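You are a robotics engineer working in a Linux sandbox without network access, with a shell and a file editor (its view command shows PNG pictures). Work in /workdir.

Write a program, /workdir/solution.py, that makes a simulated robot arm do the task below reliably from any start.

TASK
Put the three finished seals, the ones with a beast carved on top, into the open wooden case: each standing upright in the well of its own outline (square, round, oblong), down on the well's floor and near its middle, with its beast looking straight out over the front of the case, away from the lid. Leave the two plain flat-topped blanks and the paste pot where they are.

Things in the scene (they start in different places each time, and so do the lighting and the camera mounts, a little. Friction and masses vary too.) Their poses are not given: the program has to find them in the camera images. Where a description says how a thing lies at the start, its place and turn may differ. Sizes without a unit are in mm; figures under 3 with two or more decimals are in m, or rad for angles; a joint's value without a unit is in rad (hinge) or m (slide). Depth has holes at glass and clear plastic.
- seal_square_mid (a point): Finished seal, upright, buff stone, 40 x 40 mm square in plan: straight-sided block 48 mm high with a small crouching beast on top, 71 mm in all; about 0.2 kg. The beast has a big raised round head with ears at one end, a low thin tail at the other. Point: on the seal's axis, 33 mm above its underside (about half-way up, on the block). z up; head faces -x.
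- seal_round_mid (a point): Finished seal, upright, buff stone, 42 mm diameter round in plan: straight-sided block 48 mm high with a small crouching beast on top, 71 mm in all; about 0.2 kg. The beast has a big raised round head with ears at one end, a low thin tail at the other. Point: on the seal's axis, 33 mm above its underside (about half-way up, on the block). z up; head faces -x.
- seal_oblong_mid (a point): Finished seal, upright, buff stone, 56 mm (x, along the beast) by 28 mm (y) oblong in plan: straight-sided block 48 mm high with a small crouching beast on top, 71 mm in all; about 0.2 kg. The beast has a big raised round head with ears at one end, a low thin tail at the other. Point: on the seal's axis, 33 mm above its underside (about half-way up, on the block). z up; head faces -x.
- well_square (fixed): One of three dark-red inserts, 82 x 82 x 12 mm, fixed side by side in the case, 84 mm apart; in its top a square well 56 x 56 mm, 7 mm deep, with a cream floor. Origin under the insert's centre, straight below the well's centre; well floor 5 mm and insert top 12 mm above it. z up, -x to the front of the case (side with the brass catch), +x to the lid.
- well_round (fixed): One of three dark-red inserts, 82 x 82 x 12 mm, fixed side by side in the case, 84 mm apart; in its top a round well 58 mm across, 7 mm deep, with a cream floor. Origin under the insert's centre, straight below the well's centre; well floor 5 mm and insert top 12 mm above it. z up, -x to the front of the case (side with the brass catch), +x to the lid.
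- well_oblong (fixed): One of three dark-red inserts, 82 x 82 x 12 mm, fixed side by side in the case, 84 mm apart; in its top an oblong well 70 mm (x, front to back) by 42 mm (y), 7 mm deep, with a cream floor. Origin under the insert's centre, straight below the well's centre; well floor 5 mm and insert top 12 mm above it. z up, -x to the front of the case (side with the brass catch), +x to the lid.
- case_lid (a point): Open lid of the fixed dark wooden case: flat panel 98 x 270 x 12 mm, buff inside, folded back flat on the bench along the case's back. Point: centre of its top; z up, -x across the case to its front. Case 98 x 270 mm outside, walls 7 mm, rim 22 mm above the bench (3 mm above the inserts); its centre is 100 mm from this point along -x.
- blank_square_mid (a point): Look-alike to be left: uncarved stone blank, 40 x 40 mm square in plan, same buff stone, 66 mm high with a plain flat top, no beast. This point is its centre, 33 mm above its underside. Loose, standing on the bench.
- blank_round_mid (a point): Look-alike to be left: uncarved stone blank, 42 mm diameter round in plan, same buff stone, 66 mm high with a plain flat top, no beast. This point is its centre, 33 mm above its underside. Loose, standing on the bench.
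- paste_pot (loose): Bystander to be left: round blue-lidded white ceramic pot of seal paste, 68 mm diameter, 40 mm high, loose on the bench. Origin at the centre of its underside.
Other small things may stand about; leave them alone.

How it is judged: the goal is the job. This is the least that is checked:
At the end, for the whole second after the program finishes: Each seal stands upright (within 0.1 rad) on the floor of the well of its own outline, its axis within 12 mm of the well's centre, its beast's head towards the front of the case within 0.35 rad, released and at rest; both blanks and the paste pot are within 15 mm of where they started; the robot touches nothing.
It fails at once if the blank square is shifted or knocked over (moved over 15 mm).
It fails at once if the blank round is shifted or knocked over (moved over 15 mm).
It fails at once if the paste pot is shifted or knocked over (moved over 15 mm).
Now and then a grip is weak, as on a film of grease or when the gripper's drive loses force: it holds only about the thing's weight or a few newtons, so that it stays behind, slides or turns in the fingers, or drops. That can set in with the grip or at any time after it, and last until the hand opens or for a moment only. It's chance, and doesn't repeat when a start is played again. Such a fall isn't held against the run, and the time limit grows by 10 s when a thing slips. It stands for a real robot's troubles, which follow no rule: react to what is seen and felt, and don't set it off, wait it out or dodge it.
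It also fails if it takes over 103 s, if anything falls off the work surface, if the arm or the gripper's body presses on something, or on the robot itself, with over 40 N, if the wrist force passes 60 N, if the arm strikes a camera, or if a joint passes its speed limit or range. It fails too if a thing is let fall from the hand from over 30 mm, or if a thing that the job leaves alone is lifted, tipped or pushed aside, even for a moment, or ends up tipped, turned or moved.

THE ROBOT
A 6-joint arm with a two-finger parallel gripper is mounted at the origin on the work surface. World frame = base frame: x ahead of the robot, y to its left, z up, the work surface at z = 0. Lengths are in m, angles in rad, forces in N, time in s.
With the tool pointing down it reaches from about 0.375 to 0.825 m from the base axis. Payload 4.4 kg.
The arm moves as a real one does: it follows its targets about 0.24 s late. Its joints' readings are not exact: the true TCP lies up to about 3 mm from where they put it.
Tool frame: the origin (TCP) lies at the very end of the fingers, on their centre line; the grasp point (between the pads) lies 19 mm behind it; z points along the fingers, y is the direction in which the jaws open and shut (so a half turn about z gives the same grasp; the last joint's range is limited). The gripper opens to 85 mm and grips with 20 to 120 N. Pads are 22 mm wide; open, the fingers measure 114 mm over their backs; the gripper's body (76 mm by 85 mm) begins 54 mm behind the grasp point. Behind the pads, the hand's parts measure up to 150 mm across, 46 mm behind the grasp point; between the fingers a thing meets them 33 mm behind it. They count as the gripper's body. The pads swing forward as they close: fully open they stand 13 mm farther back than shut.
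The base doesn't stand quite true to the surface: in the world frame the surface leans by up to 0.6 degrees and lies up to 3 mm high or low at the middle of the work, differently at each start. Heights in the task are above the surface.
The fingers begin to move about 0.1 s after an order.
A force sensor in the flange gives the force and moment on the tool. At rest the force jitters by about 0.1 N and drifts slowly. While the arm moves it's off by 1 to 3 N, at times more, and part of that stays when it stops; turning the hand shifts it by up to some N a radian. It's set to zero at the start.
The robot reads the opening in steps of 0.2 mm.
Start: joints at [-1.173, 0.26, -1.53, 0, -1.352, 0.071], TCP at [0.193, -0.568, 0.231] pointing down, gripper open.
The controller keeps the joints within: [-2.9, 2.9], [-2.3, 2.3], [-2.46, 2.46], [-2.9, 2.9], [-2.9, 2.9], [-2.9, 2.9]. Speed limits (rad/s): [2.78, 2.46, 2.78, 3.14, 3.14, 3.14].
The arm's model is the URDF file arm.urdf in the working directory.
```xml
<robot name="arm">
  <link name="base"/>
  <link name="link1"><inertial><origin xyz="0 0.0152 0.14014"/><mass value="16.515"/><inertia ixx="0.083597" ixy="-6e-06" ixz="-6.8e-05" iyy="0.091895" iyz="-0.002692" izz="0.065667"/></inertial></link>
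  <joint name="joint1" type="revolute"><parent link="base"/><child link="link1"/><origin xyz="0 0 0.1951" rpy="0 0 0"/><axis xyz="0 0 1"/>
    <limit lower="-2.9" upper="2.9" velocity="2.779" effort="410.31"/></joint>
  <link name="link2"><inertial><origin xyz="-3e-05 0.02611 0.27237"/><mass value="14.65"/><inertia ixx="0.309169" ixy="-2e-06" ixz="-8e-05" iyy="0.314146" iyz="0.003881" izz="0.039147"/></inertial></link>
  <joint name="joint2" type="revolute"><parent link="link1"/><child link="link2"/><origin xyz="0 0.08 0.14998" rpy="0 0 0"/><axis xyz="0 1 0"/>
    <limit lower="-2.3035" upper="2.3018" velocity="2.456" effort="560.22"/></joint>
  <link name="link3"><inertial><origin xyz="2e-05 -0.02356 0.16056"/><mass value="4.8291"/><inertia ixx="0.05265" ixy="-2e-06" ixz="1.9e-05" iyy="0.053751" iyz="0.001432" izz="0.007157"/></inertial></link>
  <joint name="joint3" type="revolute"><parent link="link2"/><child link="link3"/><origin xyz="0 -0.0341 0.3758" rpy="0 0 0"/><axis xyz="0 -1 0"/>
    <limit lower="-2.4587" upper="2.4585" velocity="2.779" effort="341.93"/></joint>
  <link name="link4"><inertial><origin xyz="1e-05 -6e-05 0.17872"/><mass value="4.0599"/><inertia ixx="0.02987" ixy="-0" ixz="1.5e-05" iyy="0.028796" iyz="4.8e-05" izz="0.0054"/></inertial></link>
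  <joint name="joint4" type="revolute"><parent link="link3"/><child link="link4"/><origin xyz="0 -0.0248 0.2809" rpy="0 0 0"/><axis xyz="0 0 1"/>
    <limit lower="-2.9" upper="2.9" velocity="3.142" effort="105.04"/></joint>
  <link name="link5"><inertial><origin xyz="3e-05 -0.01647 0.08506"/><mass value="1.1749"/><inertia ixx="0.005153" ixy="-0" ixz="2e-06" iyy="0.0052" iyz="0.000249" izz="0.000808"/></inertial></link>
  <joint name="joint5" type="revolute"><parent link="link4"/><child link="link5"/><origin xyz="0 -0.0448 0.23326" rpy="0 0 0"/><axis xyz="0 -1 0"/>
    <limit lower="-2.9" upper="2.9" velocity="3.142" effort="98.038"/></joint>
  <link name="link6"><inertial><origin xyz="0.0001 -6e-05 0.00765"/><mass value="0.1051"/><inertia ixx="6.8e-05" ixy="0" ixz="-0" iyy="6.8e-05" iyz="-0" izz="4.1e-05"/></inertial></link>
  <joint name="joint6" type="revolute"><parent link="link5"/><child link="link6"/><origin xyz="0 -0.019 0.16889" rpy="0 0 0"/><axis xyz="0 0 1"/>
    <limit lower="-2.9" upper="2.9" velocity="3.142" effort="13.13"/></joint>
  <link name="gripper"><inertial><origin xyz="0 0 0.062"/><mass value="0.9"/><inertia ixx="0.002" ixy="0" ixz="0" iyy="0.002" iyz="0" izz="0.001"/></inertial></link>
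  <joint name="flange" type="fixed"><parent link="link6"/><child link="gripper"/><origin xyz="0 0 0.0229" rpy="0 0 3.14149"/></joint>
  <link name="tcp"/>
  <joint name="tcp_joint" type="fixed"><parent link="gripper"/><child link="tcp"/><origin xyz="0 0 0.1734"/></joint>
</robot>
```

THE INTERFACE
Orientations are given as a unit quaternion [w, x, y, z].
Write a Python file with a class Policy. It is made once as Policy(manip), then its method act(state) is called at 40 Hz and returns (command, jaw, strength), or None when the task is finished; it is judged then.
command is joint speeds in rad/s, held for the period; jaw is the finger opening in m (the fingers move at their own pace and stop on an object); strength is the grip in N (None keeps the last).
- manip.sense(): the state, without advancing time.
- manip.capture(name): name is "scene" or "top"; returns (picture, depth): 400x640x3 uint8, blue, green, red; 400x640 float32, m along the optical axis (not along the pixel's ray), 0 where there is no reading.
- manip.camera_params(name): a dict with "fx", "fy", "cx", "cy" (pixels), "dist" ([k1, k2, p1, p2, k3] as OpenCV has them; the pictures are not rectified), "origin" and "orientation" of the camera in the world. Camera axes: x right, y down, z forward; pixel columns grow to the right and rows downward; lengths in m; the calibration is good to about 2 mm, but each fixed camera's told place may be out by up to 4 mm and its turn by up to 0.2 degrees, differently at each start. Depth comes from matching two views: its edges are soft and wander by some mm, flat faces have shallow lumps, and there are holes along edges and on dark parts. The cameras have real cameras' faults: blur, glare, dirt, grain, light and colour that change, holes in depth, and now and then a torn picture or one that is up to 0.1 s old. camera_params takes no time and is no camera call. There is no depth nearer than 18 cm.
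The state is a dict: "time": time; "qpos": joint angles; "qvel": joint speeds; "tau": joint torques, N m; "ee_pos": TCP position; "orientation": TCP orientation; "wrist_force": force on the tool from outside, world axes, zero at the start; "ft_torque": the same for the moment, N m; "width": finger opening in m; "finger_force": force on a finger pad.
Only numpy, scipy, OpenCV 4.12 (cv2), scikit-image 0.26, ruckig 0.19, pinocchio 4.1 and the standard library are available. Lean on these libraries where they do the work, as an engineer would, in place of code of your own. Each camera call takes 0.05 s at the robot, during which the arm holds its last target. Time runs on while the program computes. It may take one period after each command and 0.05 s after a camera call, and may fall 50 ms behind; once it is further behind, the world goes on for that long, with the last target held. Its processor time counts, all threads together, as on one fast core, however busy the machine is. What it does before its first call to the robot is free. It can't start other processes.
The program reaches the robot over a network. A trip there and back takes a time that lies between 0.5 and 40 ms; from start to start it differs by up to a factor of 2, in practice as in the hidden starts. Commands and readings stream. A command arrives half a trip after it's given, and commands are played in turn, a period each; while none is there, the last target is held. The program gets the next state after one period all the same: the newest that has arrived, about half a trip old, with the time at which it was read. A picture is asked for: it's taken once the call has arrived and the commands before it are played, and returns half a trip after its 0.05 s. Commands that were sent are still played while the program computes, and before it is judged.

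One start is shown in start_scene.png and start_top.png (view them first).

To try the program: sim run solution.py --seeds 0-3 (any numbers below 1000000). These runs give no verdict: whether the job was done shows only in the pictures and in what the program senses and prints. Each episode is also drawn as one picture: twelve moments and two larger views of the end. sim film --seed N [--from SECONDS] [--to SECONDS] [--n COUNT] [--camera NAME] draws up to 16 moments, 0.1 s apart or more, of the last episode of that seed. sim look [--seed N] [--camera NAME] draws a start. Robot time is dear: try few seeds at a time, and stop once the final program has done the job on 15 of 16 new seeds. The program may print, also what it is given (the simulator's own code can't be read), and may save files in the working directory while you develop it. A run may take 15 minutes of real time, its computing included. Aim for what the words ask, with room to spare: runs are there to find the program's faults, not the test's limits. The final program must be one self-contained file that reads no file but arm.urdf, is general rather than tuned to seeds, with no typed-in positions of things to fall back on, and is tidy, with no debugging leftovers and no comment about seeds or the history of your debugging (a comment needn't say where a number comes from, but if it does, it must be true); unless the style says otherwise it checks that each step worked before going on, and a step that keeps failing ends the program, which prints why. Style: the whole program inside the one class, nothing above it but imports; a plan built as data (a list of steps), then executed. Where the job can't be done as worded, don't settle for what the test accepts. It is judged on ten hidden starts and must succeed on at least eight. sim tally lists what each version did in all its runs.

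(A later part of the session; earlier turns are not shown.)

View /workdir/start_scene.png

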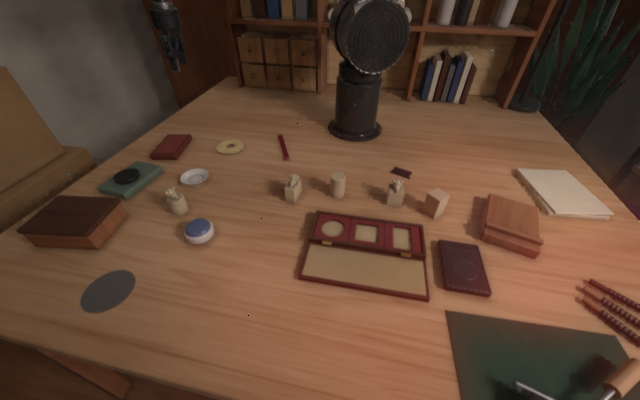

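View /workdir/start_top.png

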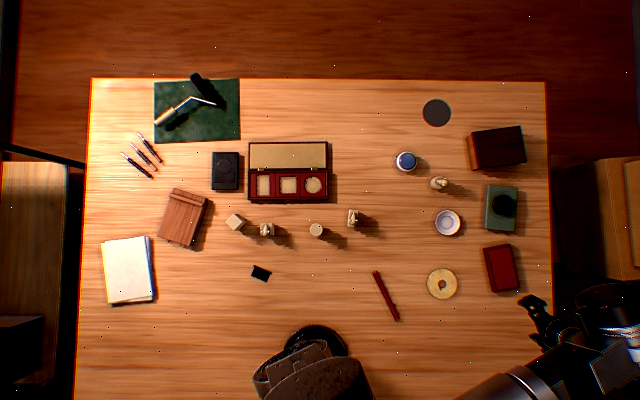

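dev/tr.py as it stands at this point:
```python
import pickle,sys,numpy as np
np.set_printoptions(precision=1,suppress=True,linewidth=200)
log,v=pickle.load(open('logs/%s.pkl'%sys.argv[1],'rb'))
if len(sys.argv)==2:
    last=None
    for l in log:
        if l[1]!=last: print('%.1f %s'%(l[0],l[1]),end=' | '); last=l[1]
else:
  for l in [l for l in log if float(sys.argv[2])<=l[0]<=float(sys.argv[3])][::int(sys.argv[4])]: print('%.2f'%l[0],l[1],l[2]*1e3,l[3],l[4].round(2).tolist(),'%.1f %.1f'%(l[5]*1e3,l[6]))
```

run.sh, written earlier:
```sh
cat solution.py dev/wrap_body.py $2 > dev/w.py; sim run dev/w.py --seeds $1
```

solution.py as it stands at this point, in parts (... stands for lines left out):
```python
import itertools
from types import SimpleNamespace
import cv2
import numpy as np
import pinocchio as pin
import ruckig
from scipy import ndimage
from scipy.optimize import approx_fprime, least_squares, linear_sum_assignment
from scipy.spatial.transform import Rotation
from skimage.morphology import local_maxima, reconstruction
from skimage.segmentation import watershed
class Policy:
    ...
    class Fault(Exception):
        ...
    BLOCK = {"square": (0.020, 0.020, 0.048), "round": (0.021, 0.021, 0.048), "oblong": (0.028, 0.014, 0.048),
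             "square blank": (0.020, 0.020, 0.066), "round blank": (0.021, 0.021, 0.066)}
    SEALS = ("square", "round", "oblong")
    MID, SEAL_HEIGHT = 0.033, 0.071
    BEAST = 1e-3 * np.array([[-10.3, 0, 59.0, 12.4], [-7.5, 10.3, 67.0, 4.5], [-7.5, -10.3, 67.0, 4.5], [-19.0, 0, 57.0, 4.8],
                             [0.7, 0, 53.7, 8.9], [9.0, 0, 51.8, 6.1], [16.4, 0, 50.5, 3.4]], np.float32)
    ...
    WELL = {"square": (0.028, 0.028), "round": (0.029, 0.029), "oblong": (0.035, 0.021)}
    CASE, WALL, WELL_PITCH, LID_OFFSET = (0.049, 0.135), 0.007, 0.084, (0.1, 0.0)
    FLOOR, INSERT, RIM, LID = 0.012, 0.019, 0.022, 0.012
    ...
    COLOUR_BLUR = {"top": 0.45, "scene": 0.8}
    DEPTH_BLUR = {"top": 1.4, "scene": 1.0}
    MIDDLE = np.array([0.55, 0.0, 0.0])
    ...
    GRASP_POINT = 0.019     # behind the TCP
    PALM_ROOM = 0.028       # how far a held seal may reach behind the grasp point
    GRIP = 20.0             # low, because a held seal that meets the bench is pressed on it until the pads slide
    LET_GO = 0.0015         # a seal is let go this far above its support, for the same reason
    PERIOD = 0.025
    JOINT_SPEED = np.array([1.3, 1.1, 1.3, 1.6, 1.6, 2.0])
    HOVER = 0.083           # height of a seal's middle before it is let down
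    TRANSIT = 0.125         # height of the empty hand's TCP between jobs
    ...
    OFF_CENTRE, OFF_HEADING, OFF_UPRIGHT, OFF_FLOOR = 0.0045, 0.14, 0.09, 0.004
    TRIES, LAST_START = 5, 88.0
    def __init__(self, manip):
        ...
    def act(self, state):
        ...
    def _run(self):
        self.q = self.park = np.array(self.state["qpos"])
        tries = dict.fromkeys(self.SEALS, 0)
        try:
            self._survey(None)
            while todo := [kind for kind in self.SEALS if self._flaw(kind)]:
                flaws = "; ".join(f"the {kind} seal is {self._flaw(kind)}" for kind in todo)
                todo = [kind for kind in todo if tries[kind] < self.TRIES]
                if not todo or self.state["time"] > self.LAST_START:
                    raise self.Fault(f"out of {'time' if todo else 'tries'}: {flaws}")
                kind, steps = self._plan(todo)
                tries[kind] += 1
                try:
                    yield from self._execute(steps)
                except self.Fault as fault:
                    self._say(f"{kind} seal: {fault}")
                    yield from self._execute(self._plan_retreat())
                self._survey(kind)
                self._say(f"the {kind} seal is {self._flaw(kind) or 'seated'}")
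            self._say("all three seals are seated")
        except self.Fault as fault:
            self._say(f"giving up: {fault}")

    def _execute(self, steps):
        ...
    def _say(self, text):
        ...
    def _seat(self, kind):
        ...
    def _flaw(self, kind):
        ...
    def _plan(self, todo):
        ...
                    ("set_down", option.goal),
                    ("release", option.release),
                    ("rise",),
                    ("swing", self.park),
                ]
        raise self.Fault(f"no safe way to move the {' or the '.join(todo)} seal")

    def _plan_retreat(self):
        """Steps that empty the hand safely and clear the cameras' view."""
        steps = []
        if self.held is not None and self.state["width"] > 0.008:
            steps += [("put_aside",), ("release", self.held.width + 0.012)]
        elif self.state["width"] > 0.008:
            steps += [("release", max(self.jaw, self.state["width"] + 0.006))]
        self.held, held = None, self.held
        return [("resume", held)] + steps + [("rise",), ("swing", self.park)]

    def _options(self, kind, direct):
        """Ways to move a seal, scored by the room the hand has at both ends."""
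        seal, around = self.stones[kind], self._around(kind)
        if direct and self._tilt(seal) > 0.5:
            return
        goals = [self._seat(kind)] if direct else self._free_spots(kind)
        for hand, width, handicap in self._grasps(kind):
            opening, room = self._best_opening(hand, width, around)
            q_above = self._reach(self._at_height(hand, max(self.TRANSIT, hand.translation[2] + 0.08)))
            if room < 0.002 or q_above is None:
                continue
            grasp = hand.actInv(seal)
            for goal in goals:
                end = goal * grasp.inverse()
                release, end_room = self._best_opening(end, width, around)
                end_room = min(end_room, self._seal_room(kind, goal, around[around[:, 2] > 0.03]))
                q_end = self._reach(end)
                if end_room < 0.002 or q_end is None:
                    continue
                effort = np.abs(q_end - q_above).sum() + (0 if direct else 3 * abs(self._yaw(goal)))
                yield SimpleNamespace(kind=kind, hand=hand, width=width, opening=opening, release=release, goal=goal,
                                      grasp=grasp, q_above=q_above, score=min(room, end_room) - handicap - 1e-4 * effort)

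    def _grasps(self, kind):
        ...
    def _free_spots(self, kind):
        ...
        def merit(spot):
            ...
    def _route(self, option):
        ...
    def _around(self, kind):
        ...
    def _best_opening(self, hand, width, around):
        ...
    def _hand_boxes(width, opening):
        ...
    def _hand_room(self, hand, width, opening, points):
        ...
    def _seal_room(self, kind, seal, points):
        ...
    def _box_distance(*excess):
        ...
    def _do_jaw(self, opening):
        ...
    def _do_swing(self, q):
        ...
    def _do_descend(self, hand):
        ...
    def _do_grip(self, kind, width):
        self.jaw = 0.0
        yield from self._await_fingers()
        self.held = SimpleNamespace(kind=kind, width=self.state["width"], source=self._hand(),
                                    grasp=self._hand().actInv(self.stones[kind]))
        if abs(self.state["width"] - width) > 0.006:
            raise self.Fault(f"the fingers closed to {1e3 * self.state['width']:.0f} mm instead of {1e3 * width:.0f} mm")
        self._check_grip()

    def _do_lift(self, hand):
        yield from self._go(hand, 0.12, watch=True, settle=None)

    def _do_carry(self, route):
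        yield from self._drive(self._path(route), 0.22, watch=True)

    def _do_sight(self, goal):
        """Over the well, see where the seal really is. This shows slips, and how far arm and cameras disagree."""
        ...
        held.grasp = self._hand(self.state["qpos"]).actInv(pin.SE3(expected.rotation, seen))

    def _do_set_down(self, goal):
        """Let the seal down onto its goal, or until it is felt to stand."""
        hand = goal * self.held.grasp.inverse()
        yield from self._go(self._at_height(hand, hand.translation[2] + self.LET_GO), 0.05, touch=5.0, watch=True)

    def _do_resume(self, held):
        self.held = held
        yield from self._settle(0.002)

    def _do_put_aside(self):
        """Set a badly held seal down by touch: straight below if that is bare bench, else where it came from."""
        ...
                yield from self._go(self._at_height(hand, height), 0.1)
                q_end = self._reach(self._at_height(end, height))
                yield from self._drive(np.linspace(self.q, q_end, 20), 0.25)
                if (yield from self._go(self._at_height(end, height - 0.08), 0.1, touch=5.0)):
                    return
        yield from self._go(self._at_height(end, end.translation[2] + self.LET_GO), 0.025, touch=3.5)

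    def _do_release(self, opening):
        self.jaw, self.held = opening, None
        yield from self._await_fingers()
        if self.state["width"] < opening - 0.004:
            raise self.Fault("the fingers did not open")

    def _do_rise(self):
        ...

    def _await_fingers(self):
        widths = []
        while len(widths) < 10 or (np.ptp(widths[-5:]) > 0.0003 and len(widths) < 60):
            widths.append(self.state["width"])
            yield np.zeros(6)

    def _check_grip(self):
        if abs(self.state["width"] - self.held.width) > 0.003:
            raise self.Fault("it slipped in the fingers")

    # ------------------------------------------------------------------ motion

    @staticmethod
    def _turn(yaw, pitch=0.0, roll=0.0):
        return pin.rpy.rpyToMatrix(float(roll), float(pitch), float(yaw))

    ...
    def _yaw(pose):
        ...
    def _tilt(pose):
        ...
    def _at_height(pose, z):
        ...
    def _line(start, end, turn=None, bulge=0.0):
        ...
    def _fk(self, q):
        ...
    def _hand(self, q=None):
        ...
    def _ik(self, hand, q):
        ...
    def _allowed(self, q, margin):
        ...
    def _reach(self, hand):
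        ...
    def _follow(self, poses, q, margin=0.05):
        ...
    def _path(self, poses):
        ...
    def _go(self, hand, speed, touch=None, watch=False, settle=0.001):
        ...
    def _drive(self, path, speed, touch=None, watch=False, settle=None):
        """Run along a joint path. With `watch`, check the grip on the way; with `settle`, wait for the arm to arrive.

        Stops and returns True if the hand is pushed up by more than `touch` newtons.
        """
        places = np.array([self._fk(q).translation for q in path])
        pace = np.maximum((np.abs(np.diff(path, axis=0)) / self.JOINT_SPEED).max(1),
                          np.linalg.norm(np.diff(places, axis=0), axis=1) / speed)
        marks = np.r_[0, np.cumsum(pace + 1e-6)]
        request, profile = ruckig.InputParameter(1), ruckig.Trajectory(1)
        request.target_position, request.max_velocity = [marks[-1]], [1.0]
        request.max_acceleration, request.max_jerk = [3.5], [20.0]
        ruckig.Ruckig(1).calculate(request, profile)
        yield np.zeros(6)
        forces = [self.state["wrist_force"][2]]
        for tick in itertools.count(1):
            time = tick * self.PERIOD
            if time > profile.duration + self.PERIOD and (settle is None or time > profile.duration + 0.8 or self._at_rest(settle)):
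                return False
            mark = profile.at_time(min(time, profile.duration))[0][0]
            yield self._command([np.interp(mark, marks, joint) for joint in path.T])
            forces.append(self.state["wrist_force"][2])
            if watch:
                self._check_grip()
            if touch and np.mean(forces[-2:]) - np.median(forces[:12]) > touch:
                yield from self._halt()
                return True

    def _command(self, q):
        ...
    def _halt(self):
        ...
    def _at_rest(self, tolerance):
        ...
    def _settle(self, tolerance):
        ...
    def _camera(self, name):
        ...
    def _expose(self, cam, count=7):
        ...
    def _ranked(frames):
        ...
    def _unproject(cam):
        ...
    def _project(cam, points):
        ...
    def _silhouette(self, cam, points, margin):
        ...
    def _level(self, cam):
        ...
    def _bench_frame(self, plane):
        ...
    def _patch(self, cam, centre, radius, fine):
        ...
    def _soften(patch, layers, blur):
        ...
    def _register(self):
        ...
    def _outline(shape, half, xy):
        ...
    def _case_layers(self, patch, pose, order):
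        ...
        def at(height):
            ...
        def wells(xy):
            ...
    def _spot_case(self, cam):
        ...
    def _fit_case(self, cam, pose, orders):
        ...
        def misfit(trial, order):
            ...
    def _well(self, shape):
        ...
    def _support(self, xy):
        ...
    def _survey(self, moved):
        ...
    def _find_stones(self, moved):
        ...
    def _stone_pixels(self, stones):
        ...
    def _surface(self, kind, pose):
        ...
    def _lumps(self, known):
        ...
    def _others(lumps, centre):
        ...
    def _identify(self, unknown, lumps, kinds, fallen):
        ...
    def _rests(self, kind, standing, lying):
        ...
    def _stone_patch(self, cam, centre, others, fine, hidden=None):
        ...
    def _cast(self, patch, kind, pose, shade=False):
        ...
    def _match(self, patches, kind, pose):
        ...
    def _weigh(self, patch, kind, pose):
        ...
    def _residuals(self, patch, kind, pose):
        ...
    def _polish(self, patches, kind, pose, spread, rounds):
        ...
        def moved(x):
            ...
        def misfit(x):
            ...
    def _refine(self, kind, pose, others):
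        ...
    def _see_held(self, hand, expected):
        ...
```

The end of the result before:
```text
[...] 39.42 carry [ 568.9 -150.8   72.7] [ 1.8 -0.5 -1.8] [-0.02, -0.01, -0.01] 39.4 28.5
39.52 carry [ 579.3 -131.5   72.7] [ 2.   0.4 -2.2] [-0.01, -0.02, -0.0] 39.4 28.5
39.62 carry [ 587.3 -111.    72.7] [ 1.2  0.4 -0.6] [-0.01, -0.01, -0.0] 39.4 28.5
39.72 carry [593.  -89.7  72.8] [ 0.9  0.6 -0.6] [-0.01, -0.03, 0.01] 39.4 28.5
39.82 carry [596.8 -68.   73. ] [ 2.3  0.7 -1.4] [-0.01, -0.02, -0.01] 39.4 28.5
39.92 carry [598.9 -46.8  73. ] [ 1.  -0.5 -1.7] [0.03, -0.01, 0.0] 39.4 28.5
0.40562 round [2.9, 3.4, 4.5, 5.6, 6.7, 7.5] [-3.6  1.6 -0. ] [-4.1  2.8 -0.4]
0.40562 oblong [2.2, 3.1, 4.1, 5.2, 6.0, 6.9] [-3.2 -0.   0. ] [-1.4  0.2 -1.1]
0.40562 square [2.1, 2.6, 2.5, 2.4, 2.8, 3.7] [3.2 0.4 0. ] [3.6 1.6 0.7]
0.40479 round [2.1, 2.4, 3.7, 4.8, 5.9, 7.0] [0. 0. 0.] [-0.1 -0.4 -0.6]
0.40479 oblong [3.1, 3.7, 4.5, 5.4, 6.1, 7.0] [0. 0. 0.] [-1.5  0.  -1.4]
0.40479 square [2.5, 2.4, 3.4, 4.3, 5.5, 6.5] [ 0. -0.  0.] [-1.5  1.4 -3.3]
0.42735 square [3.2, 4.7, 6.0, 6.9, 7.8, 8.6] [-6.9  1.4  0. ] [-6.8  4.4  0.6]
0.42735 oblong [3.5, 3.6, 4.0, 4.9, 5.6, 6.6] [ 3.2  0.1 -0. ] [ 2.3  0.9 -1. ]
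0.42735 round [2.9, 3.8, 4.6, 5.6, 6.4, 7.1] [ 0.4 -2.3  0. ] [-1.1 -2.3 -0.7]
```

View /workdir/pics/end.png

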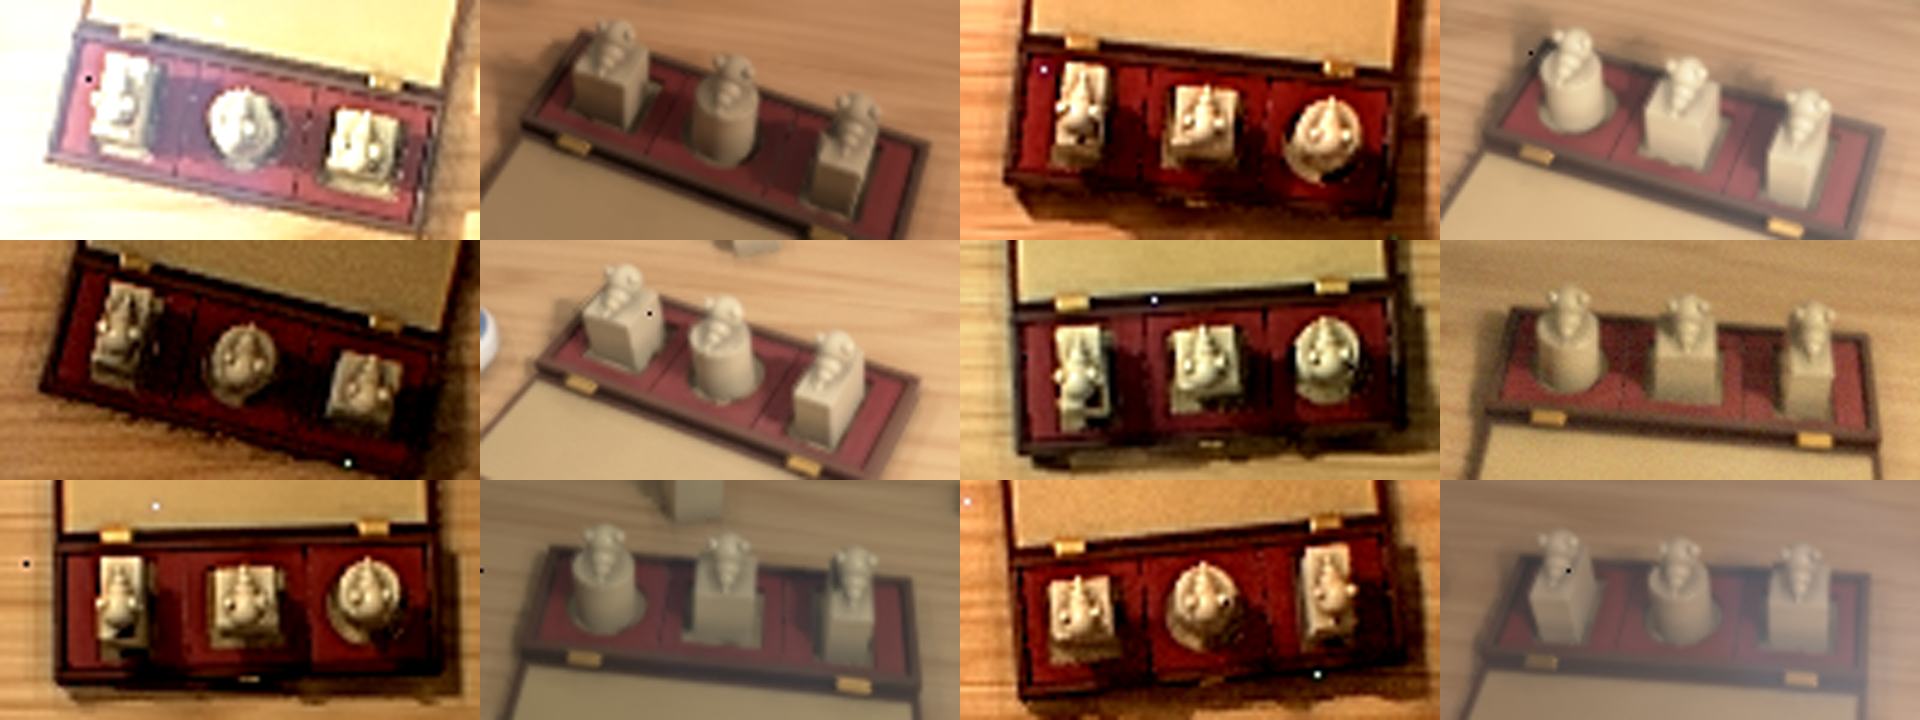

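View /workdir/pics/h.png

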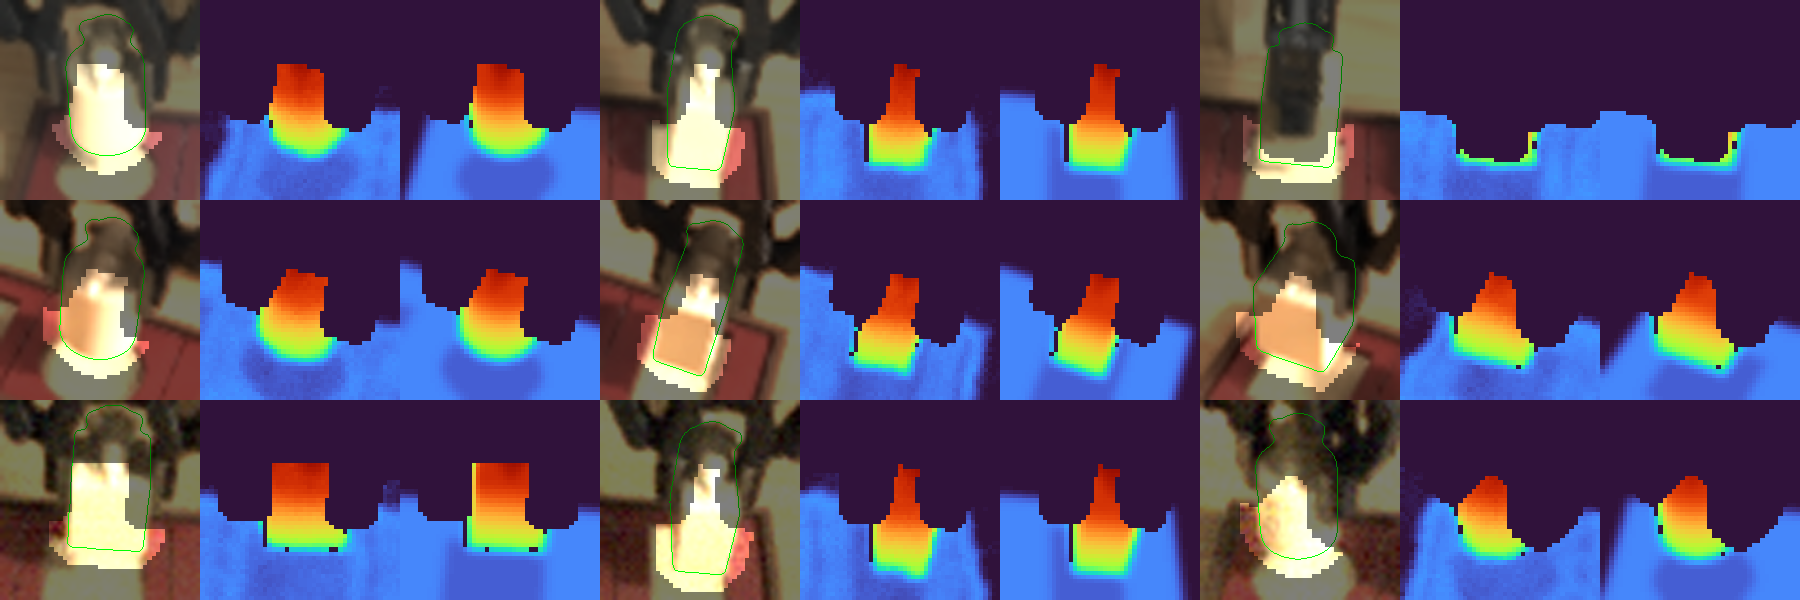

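```bash
cd /workdir; python3 - <<'E'
s=open('solution.py').read()
def rep(a,b):
    global s
    assert s.count(a)==1,(s.count(a),a); s=s.replace(a,b)
def between(a,b,new):
    global s
    i=s.index(a); j=s.index(b,i); s=s[:i]+new+s[j:]
rep("""                    yield from self._execute(self._plan_retreat())
""","""                    yield from self._await_fingers()
                    yield from self._execute(self._plan_retreat())
""")
between("    def _plan_retreat","    def _options",'''    def _plan_retreat(self):
        """Steps that empty the hand safely and clear the cameras' view, after a step has failed."""
        steps, held = [], self.held
        if held is not None and self.state["width"] > 0.008:
            hand = self._hand()
            gaps = [np.linalg.norm((pose.translation - hand.translation)[:2]) for pose in held.route or [hand]]
            seal = hand * held.grasp
            nearest = np.linalg.norm(self._around(held.kind)[:, :2] - seal.translation[:2], axis=1).min()
            if min(gaps[0], gaps[-1]) > 0.015 and nearest < 0.045:
                # There is no room to stand it here, so it goes on to the end of the route, higher in case it hangs low.
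                onward = [self._at_height(pose, pose.translation[2] + 0.025) for pose in held.route[np.argmin(gaps):]]
                steps += [("creep", self._line(hand, onward[0]) + onward)]
            steps += [("put_down",), ("release", max(held.width, held.expected) + 0.012)]
        return steps + [("rise",), ("swing", self.park)]

''')
rep('''source=self._hand(),
                                    grasp=self._hand().actInv(self.stones[kind]))''','''expected=width, route=None,
                                    source=self._hand(), grasp=self._hand().actInv(self.stones[kind]))''')
rep('''instead of {1e3 * width:.0f} mm")
        self._check_grip()
''','''instead of {1e3 * width:.0f} mm")
''')
rep('''watch=True, settle=None)

    def _do_carry(self, route):
''','''watch=True, settle=None)
        if self.state["finger_force"] < 0.4 * self.GRIP:
            raise self.Fault("the grip is weak")

    def _do_carry(self, route):
        self.held.route = route
''')
between("    def _do_resume","    def _do_release",'''    def _do_creep(self, poses):
        yield from self._drive(self._path(poses), 0.08, settle=0.002)

    def _do_put_down(self):
        """Let a badly held seal straight down by touch."""
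        held, hand = self.held, self._hand()
        seal = hand * held.grasp
        support = self._support(seal.translation[:2])
        if self.state["width"] < held.expected - 0.004:
            # It hangs by the beast: the fingertips must stay above the block, or they would be driven onto it.
            height = (self.INSERT if support else 0.0) + self.BLOCK[held.kind][2] + 0.004
        else:
            height = hand.translation[2] - self._surface(held.kind, seal)[:, 2].min() + support + self.LET_GO
        if height < hand.translation[2]:
            yield from self._go(self._at_height(hand, height), 0.025, touch=3.5)

''')
rep('''    def _check_grip(self):
        if abs(self.state["width"] - self.held.width) > 0.003:
            raise self.Fault("it slipped in the fingers")

''','')
rep('''            if watch:
                self._check_grip()
''','''            if watch and abs(self.state["width"] - self.held.width) > 0.004:
                if touch:
                    # It has slid down onto its goal; fingers left to close would be driven onto it.
                    self.jaw, self.held = self.held.width + 0.012, None
                    yield from self._halt()
                raise self.Fault("it slipped in the fingers")
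''')
open('solution.py','w').write(s)
E
cat > dev/drop.py <<'E'

_W = Policy
class Policy(_W):
    """Dev only: loosens the jaws for a moment at a chosen point of the first carry."""
    MODES={}
    def act(s, st):
        r=super().act(st)
        if r is None: return r
        tag,delay,dur=s.MODES.get(s.id,('carry',1.0,.3))
        if not hasattr(s,'t0') and s.tag==tag and s.held is not None: s.t0=st['time']+delay; s.w=s.held.width; print('FORCED',tag,delay,dur)
        if hasattr(s,'t0') and s.t0<=st['time']<s.t0+dur and r[1]==0: return r[0],s.w+.002,r[2]
        return r
E
cp dev/drop.py dev/d1.py; echo "Policy.MODES={'0.41421':('lift',0,1.0),'0.44284':('carry',.8,.3),'0.42735':('carry',1.3,.3),'0.41570':('set_down',.3,.3)}" >> dev/d1.py; sh dev/run.sh 12,13,14,16 dev/d1.py
```

```text
seed 12: ran (60.92 s, 2.27 s of it while the program computed)
  peaks (forces smoothed over 0.04 s; joint_speed as a share of its limit): {'wrist_N': 17.18, 'joint_speed': 0.63}
  printed:
    id 0.41421
          grip w=27.7 dFz=14 ff=22;FORCED lift 0 1.0
      7.7 s  oblong seal: the grip is weak
          err [-116.8  -83.9  -12. ] yaw -0.97 tilt 0.00
     10.6 s  the oblong seal is 144 mm from the middle of its well
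          grip w=27.7 dFz=14 ff=22; carry ffmin=20 dFz=-0.4; seen [ 3.1  2.9 -0.3] bias [0. 0.]; touch dz=2.2 Fpk=1
          err [ 1.3 -0.1  0. ] yaw -0.00 tilt 0.00
     24.7 s  the oblong seal is seated
          grip w=41.4 dFz=13 ff=21; carry ffmin=21 dFz=-0.6; seen [-0.3  0.4  0.6] bias [0.7 2.5]; touch dz=2.2 Fpk=1
          err [0.9 0.4 0. ] yaw 0.02 tilt 0.00
     42.1 s  the round seal is seated
          grip w=39.8 dFz=18 ff=21; carry ffmin=20 dFz=-0.9; seen [ 0.8 -0.  -0. ] bias [0.6 2.6]; touch dz=2.3 Fpk=1
          err [2.  0.9 0. ] yaw 0.02 tilt 0.00
     58.2 s  the square seal is seated
     58.2 s  all three seals are seated
seed 13: ran (46.48 s, 2.77 s of it while the program computed)
  peaks (forces smoothed over 0.04 s; joint_speed as a share of its limit): {'wrist_N': 15.28, 'joint_speed': 0.63}
  printed:
    id 0.44284
          grip w=39.8 dFz=16 ff=21;FORCED carry 0.8 0.3
     carry ffmin=0 dFz=0.7;  9.3 s  square seal: it slipped in the fingers
          err [-90.5 170.  -25.5] yaw -1.07 tilt 1.63
     12.0 s  the square seal is tilted by 1.63 rad
          grip w=41.4 dFz=14 ff=20; carry ffmin=21 dFz=-0.8; seen [-0.2  3.6 -1.3] bias [0. 0.]; touch dz=2.2 Fpk=1
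          err [1.5 0.5 0. ] yaw 0.11 tilt 0.00
     27.1 s  the round seal is seated
          grip w=27.7 dFz=14 ff=22; carry ffmin=21 dFz=-0.1; seen [-1.5 -0.6 -1.4] bias [1.1 2. ]; touch dz=1.9 Fpk=1
          err [1.7 0.5 0. ] yaw 0.01 tilt 0.00
     43.8 s  the oblong seal is seated
     43.8 s  giving up: no safe way to move the square seal
seed 14: ran (74.7 s, 3.56 s of it while the program computed)
  peaks (forces smoothed over 0.04 s; joint_speed as a share of its limit): {'wrist_N': 19.67, 'joint_speed': 0.63}
  printed:
    id 0.42735
          grip w=39.8 dFz=18 ff=22;FORCED carry 1.3 0.3
     carry ffmin=20 dFz=0.0;  9.3 s  square seal: it slipped in the fingers
          err [22.9  8.7 -6.6] yaw -0.00 tilt 1.45
     12.3 s  the square seal is tilted by 1.45 rad
          grip w=27.5 dFz=9 ff=22; carry ffmin=20 dFz=-1.9; seen [ 3.3  5.4 -0.6] bias [0. 0.]; touch dz=2.2 Fpk=1
          err [1.4 0.5 0. ] yaw -0.02 tilt 0.00
     28.1 s  the oblong seal is seated
          grip w=41.4 dFz=18 ff=19; carry ffmin=21 dFz=-0.6; seen [-0.1 -0.   0.1] bias [-0.1  3.6]; touch dz=2.2 Fpk=1
          err [3.2 1.  0. ] yaw 0.06 tilt 0.00
     43.1 s  the round seal is seated
          grip w=39.8 dFz=17 ff=22; carry ffmin=21 dFz=-0.4; touch dz=2.3 Fpk=12
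          err [-142.2   -4.1  -12. ] yaw 0.93 tilt 0.00
     57.8 s  the square seal is 142 mm from the middle of its well
          grip w=39.6 dFz=13 ff=21; carry ffmin=28 dFz=-0.3; seen [ -0.4   0.4 -10.1] bias [-0.2  3.5]; touch dz=2.6 Fpk=23
          err [3.3 0.5 0. ] yaw 0.01 tilt 0.00
     71.8 s  the square seal is seated
     71.8 s  all three seals are seated
seed 16: ran (59.22 s, 2.61 s of it while the program computed)
  peaks (forces smoothed over 0.04 s; joint_speed as a share of its limit): {'wrist_N': 23.02, 'joint_speed': 0.63}
  printed:
    id 0.41570
          grip w=39.8 dFz=16 ff=21; carry ffmin=21 dFz=-0.8; seen [-0.7  0.7  0.2] bias [0. 0.];FORCED set_down 0.3 0.3
     10.8 s  square seal: it slipped in the fingers
          err [5.4 1.5 0. ] yaw -0.01 tilt 0.00
     13.7 s  the square seal is 6 mm from the middle of its well
          grip w=39.6 dFz=13 ff=21; carry ffmin=21 dFz=-1.5; seen [-3.4  0.2 -0. ] bias [-0.6  0.2]; touch dz=2.3 Fpk=1
          err [3.  0.3 0. ] yaw -0.02 tilt 0.00
     27.2 s  the square seal is seated
          grip w=27.7 dFz=14 ff=22; carry ffmin=21 dFz=-0.2; seen [-1.4  0.3 -1. ] bias [-0.6  0.3]; touch dz=2.3 Fpk=1
          err [1.2 0.7 0. ] yaw 0.00 tilt 0.00
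     42.1 s  the oblong seal is seated
          grip w=41.4 dFz=17 ff=19; carry ffmin=21 dFz=-0.7; seen [ 0.  -0.8 -0.4] bias [-0.7  0.5]; touch dz=2.1 Fpk=1
          err [2.6 0.5 0. ] yaw -0.03 tilt 0.00
     56.6 s  the round seal is seated
     56.6 s  all three seals are seated
seed 12 drawn, picture: /workdir/pics/film_29_12.png
seed 13 drawn, picture: /workdir/pics/film_29_13.png
seed 14 drawn, picture: /workdir/pics/film_29_14.png
seed 16 drawn, picture: /workdir/pics/film_29_16.png
4 run
```

View /workdir/pics/film_29_13.png

View /workdir/pics/film_29_14.png

```bash
cd /workdir; python3 dev/tr.py 0.42735 | tail -c 500; echo; python3 dev/tr.py 0.42735 62 68 5; python3 dev/tr.py 0.44284 8.5 10 3; cp logs/0.44284.pkl logs/lie13.pkl; cp logs/0.42735.pkl logs/lie14.pkl
```

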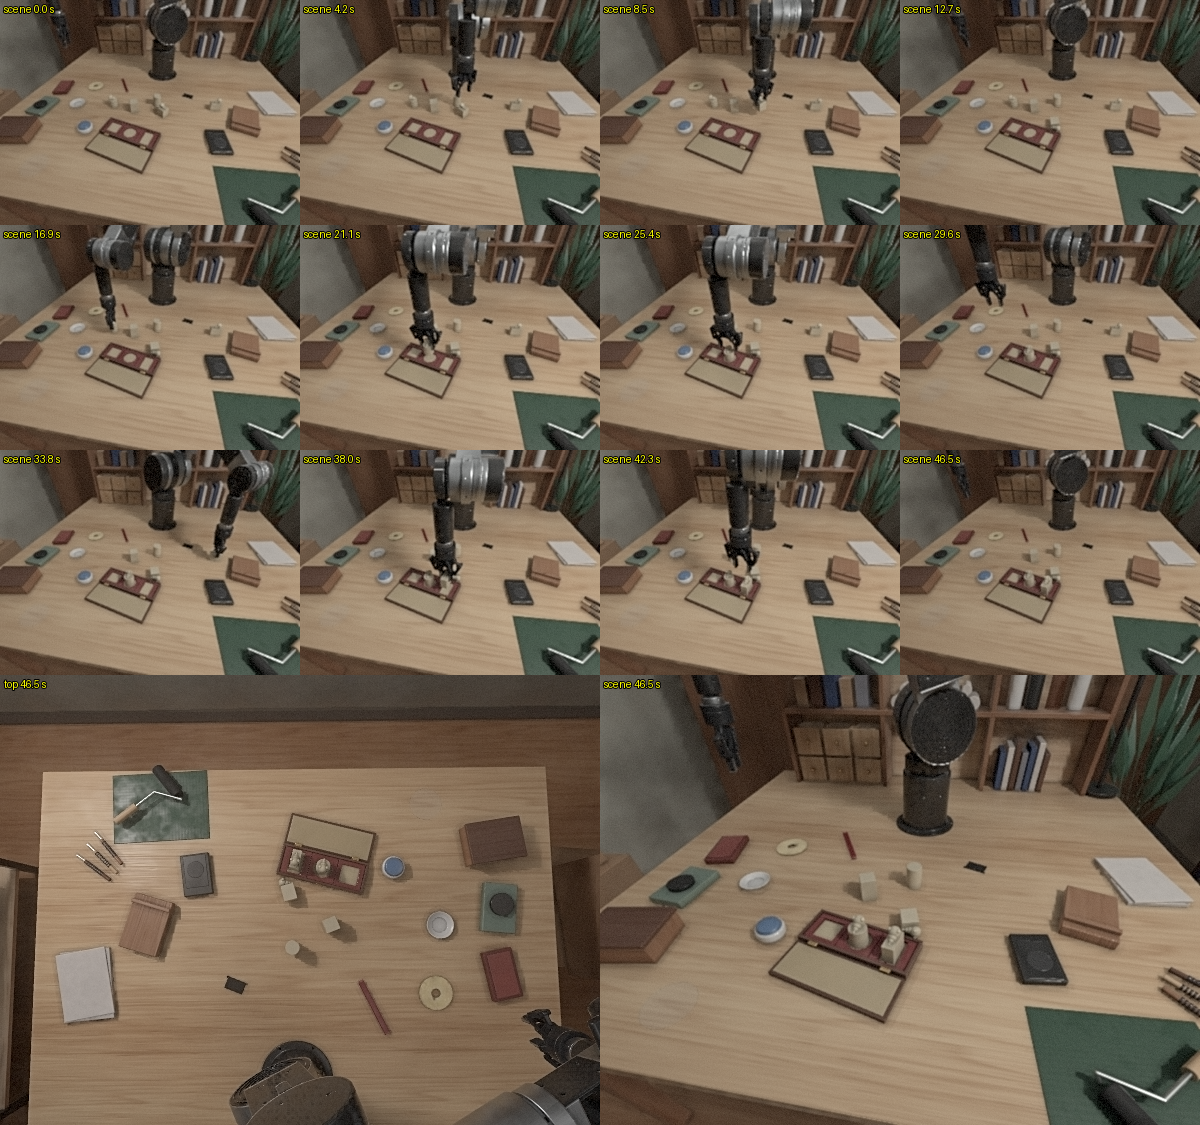

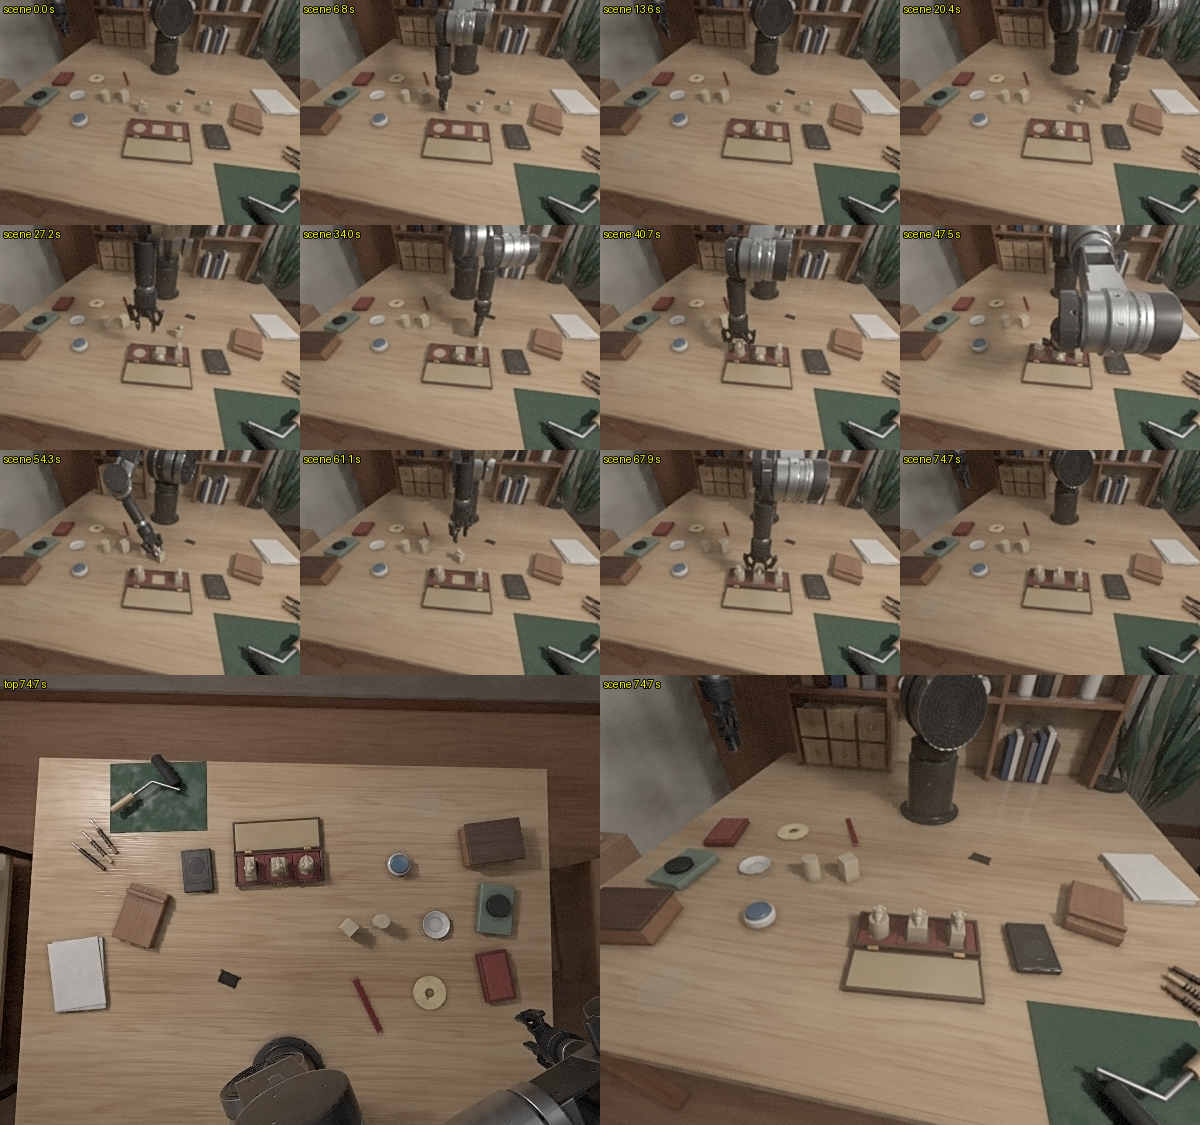

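```text
 carry | 21.6 sight | 22.8 set_down | 24.9 release | 25.3 rise | 26.6 swing | 29.7 jaw | 29.7 swing | 31.4 descend | 34.0 grip | 34.4 lift | 35.5 carry | 37.2 sight | 38.0 set_down | 40.0 release | 40.4 rise | 41.7 swing | 44.8 jaw | 44.8 swing | 46.3 descend | 48.6 grip | 49.0 lift | 50.1 carry | 52.3 set_down | 54.6 release | 55.0 rise | 56.3 swing | 59.1 jaw | 59.1 swing | 60.6 descend | 63.1 grip | 63.5 lift | 64.7 carry | 65.8 sight | 66.7 set_down | 68.7 release | 69.1 rise | 70.3 swing | 
62.00 descend [472.3  22.4  57.5] [0.8 0.7 0.4] [-0.01, 0.01, -0.02] 62.0 0.0
62.12 descend [472.5  22.4  46.1] [0.7 0.5 0.3] [-0.01, 0.01, -0.02] 62.0 0.0
62.25 descend [472.3  22.4  36.8] [ 1.6  0.8 -0.4] [-0.01, 0.01, -0.02] 62.0 0.0
62.38 descend [472.5  22.5  30.6] [0.6 0.6 0.3] [-0.0, 0.01, -0.02] 62.0 0.0
62.50 descend [472.9  22.5  27.1] [1.4 0.4 0.4] [-0.01, 0.02, -0.03] 62.0 0.0
62.62 descend [473.2  22.6  25.2] [ 1.1  1.1 -0.1] [-0.01, 0.01, -0.02] 62.0 0.0
62.75 descend [473.3  22.6  24.2] [ 1.3  0.6 -0.1] [-0.01, 0.01, -0.02] 62.0 0.0
62.88 descend [473.3  22.6  23.6] [1.5 0.5 0. ] [0.0, 0.02, -0.01] 62.0 0.0
63.00 descend [473.2  22.6  23.4] [ 1.3  0.7 -0.1] [-0.01, 0.0, -0.02] 62.0 0.0
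63.12 grip [473.1  22.6  23.2] [ 1.5  0.7 -0.1] [-0.01, 0.01, -0.03] 62.0 0.0
63.25 grip [473.   22.6  23.1] [ 1.4  0.8 -0.2] [-0.01, 0.0, -0.02] 59.6 0.0
63.38 grip [473.   22.6  23.1] [ 1.3  0.4 -0.4] [-0.0, 0.01, -0.02] 41.4 0.0
63.50 grip [473.1  22.6  23.1] [ 3.7  0.7 12.9] [-0.04, -0.41, -0.01] 39.6 21.0
63.62 lift [473.   22.6  23.1] [ 1.5  0.8 -1.3] [-0.02, -0.03, -0.01] 39.8 16.0
63.75 lift [473.   22.6  23. ] [ 1.3  0.7 -0.8] [-0.02, -0.01, -0.03] 39.8 6.9
63.88 lift [473.   22.5  23.1] [ 1.4  0.9 -1. ] [-0.02, -0.0, -0.01] 39.8 6.8
64.00 lift [473.   22.5  23. ] [ 1.3  0.9 -1. ] [-0.01, -0.01, -0.02] 39.8 6.8
64.12 lift [472.6  22.5  23.3] [ 2.1  0.6 -1.3] [-0.02, -0.15, -0.02] 39.8 6.8
64.25 lift [469.9  22.1  27.1] [ 2.1  0.5 -1.5] [-0.08, -0.12, -0.02] 39.8 6.1
64.38 lift [468.7  21.9  35.9] [ 1.5  1.3 -5.6] [0.04, -0.07, -0.02] 39.2 27.7
64.50 lift [468.3  21.9  48.4] [ 0.2  1.  -2.7] [-0.03, 0.03, -0.02] 39.2 27.6
64.62 lift [472.2  22.4  62.6] [ 1.   0.1 -1.7] [-0.01, -0.01, -0.01] 39.2 27.6
64.75 carry [474.6  22.7  71.1] [ 1.3  0.7 -2.9] [-0.01, -0.02, -0.02] 39.2 27.6
64.88 carry [473.4  22.5  72.4] [ 0.2  1.6 -2.8] [-0.01, 0.01, -0.03] 39.2 27.6
65.00 carry [473.4  22.5  73.1] [ 0.4  0.5 -3.2] [-0.01, 0.05, -0.01] 39.2 27.6
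65.12 carry [480.5  23.5  76. ] [-0.1  1.  -2.2] [-0.03, 0.08, -0.02] 39.2 27.6
65.25 carry [495.5  25.6  78. ] [ 0.1  0.1 -3.4] [-0.03, 0.07, -0.01] 39.2 27.6
65.38 carry [517.4  28.7  78. ] [-0.4  1.5 -2.7] [-0.01, 0.03, -0.01] 39.2 27.6
65.50 carry [542.3  32.2  76.6] [ 0.4  0.4 -3.7] [-0.01, 0.02, -0.01] 39.2 27.6
65.62 carry [568.   35.8  75.5] [ 0.8  0.7 -3.6] [-0.0, -0.01, -0.0] 39.2 27.6
65.75 carry [590.8  38.9  74.5] [ 1.6 -0.  -2.5] [0.0, -0.06, -0.0] 39.2 27.6
65.88 sight [605.2  40.4  73. ] [ 1.1  0.7 -1.9] [0.01, -0.06, -0.02] 39.2 27.6
66.00 sight [611.1  41.   72.7] [ 1.2  0.1 -2.6] [0.01, -0.03, -0.01] 39.2 27.6
66.12 sight [612.6  40.4  73.8] [ 0.2 -0.1 -2.4] [0.01, 0.01, -0.01] 39.2 27.6
66.73 set_down [614.3  38.6  74.6] [ 0.8  0.6 -2.3] [-0.02, 0.01, -0.02] 39.2 27.6
66.86 set_down [613.9  38.6  73.7] [ 0.6  0.5 -2.8] [-0.02, 0.01, -0.01] 39.2 27.6
66.98 set_down [613.9  38.6  73.5] [ 0.7  0.1 -2.4] [-0.01, 0.01, -0.02] 39.2 27.6
67.11 set_down [613.7  38.5  73.2] [ 0.5  0.2 -2.6] [-0.0, 0.01, -0.01] 39.2 27.6
67.23 set_down [613.   38.4  71.6] [ 0.8  0.1 -2.7] [-0.01, -0.0, -0.01] 39.2 27.6
67.36 set_down [614.9  38.5  67.6] [ 1.   0.3 -2.1] [0.0, 0.01, -0.01] 39.2 27.6
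67.48 set_down [616.5  38.6  62.2] [ 1.2  0.4 -2.2] [-0.01, 0.02, -0.02] 39.2 27.6
67.61 set_down [617.4  38.6  56.8] [ 0.8  0.3 -2.8] [-0.01, -0.01, -0.02] 39.2 27.6
67.73 set_down [615.8  38.4  51.5] [ 0.3 -0.3 -2.6] [-0.0, 0.01, -0.0] 39.2 27.6
67.86 set_down [614.5  38.2  48.7] [ 0.7  0.3 -2.6] [-0.01, 0.02, -0.02] 39.2 27.6
67.98 set_down [614.8  38.2  48.3] [ 1.   0.2 -2.7] [-0.01, 0.01, -0.01] 39.2 27.6
8.51 carry [480.3  36.1  78.8] [ 4.2 -2.6 -2.3] [0.03, 0.02, 0.17] 39.6 20.4
8.58 carry [487.   25.3  78.6] [ 4.3 -3.  -2.9] [0.03, 0.01, 0.16] 39.6 20.4
8.66 carry [494.4  13.2  77.9] [ 5.3 -2.9 -1.9] [0.01, 0.0, 0.18] 39.6 20.4
8.73 carry [502.4   0.2  77.2] [ 4.6 -3.7 -1.2] [-0.01, 0.0, 0.16] 39.6 20.5
8.81 carry [510.8 -13.2  76.7] [ 2.7 -3.  -2.8] [-0.01, -0.01, 0.15] 39.6 20.5
8.88 carry [519.4 -26.8  76.4] [ 2.8 -3.6 -1.3] [-0.01, 0.02, 0.13] 40.2 3.9
8.96 carry [528.3 -40.6  76.4] [ 1.7 -3.6 -0.3] [-0.01, 0.01, 0.13] 41.8 0.0
9.03 carry [537.2 -54.4  76.5] [ 3.5 -3.4 -0.4] [-0.02, -0.0, 0.13] 41.8 0.0
9.11 carry [546.1 -68.2  76.5] [ 2.4 -4.7  0.7] [-0.01, 0.01, 0.11] 41.8 0.0
9.18 carry [555.  -82.1  76.5] [ 2.5 -3.   0.3] [-0.0, -0.01, 0.12] 41.8 0.0
9.26 carry [563.9 -96.   76.4] [ 2.3 -3.3 -0.1] [-0.01, 0.01, 0.1] 34.7 0.0
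9.33 carry [ 572.7 -109.8   76.3] [ 1.7 -3.3 -0.6] [-0.01, -0.02, 0.09] 23.5 0.0
9.41 carry [ 581.2 -122.7   75.9] [ 2.5 -3.2  0.1] [-0.05, -0.03, 0.09] 12.2 0.0
9.48 carry [ 587.2 -132.    74.7] [ 2.1 -3.9  0.4] [-0.06, -0.02, 0.08] 1.2 0.0
9.56 carry [ 589.8 -137.1   73.2] [ 2.2 -3.6  0.2] [-0.04, -0.02, 0.08] 0.0 0.0
9.63 carry [ 590.1 -139.1   72.6] [ 2.3 -2.8  0.2] [-0.02, -0.0, 0.08] 0.0 0.0
9.71 rise [ 589.7 -139.7   72.8] [ 2.5 -3.   0.8] [-0.01, 0.01, 0.08] 0.0 0.0
9.78 rise [ 589.5 -139.9   72.8] [ 2.  -3.   0.6] [0.01, 0.02, 0.08] 0.0 0.0
9.86 rise [ 590.2 -140.3   73.4] [ 2.1 -2.6  0.6] [-0.0, 0.0, 0.07] 0.0 0.0
9.93 rise [ 591.  -140.8   74.1] [ 2.4 -3.   0.7] [-0.01, -0.0, 0.08] 0.0 0.0
```

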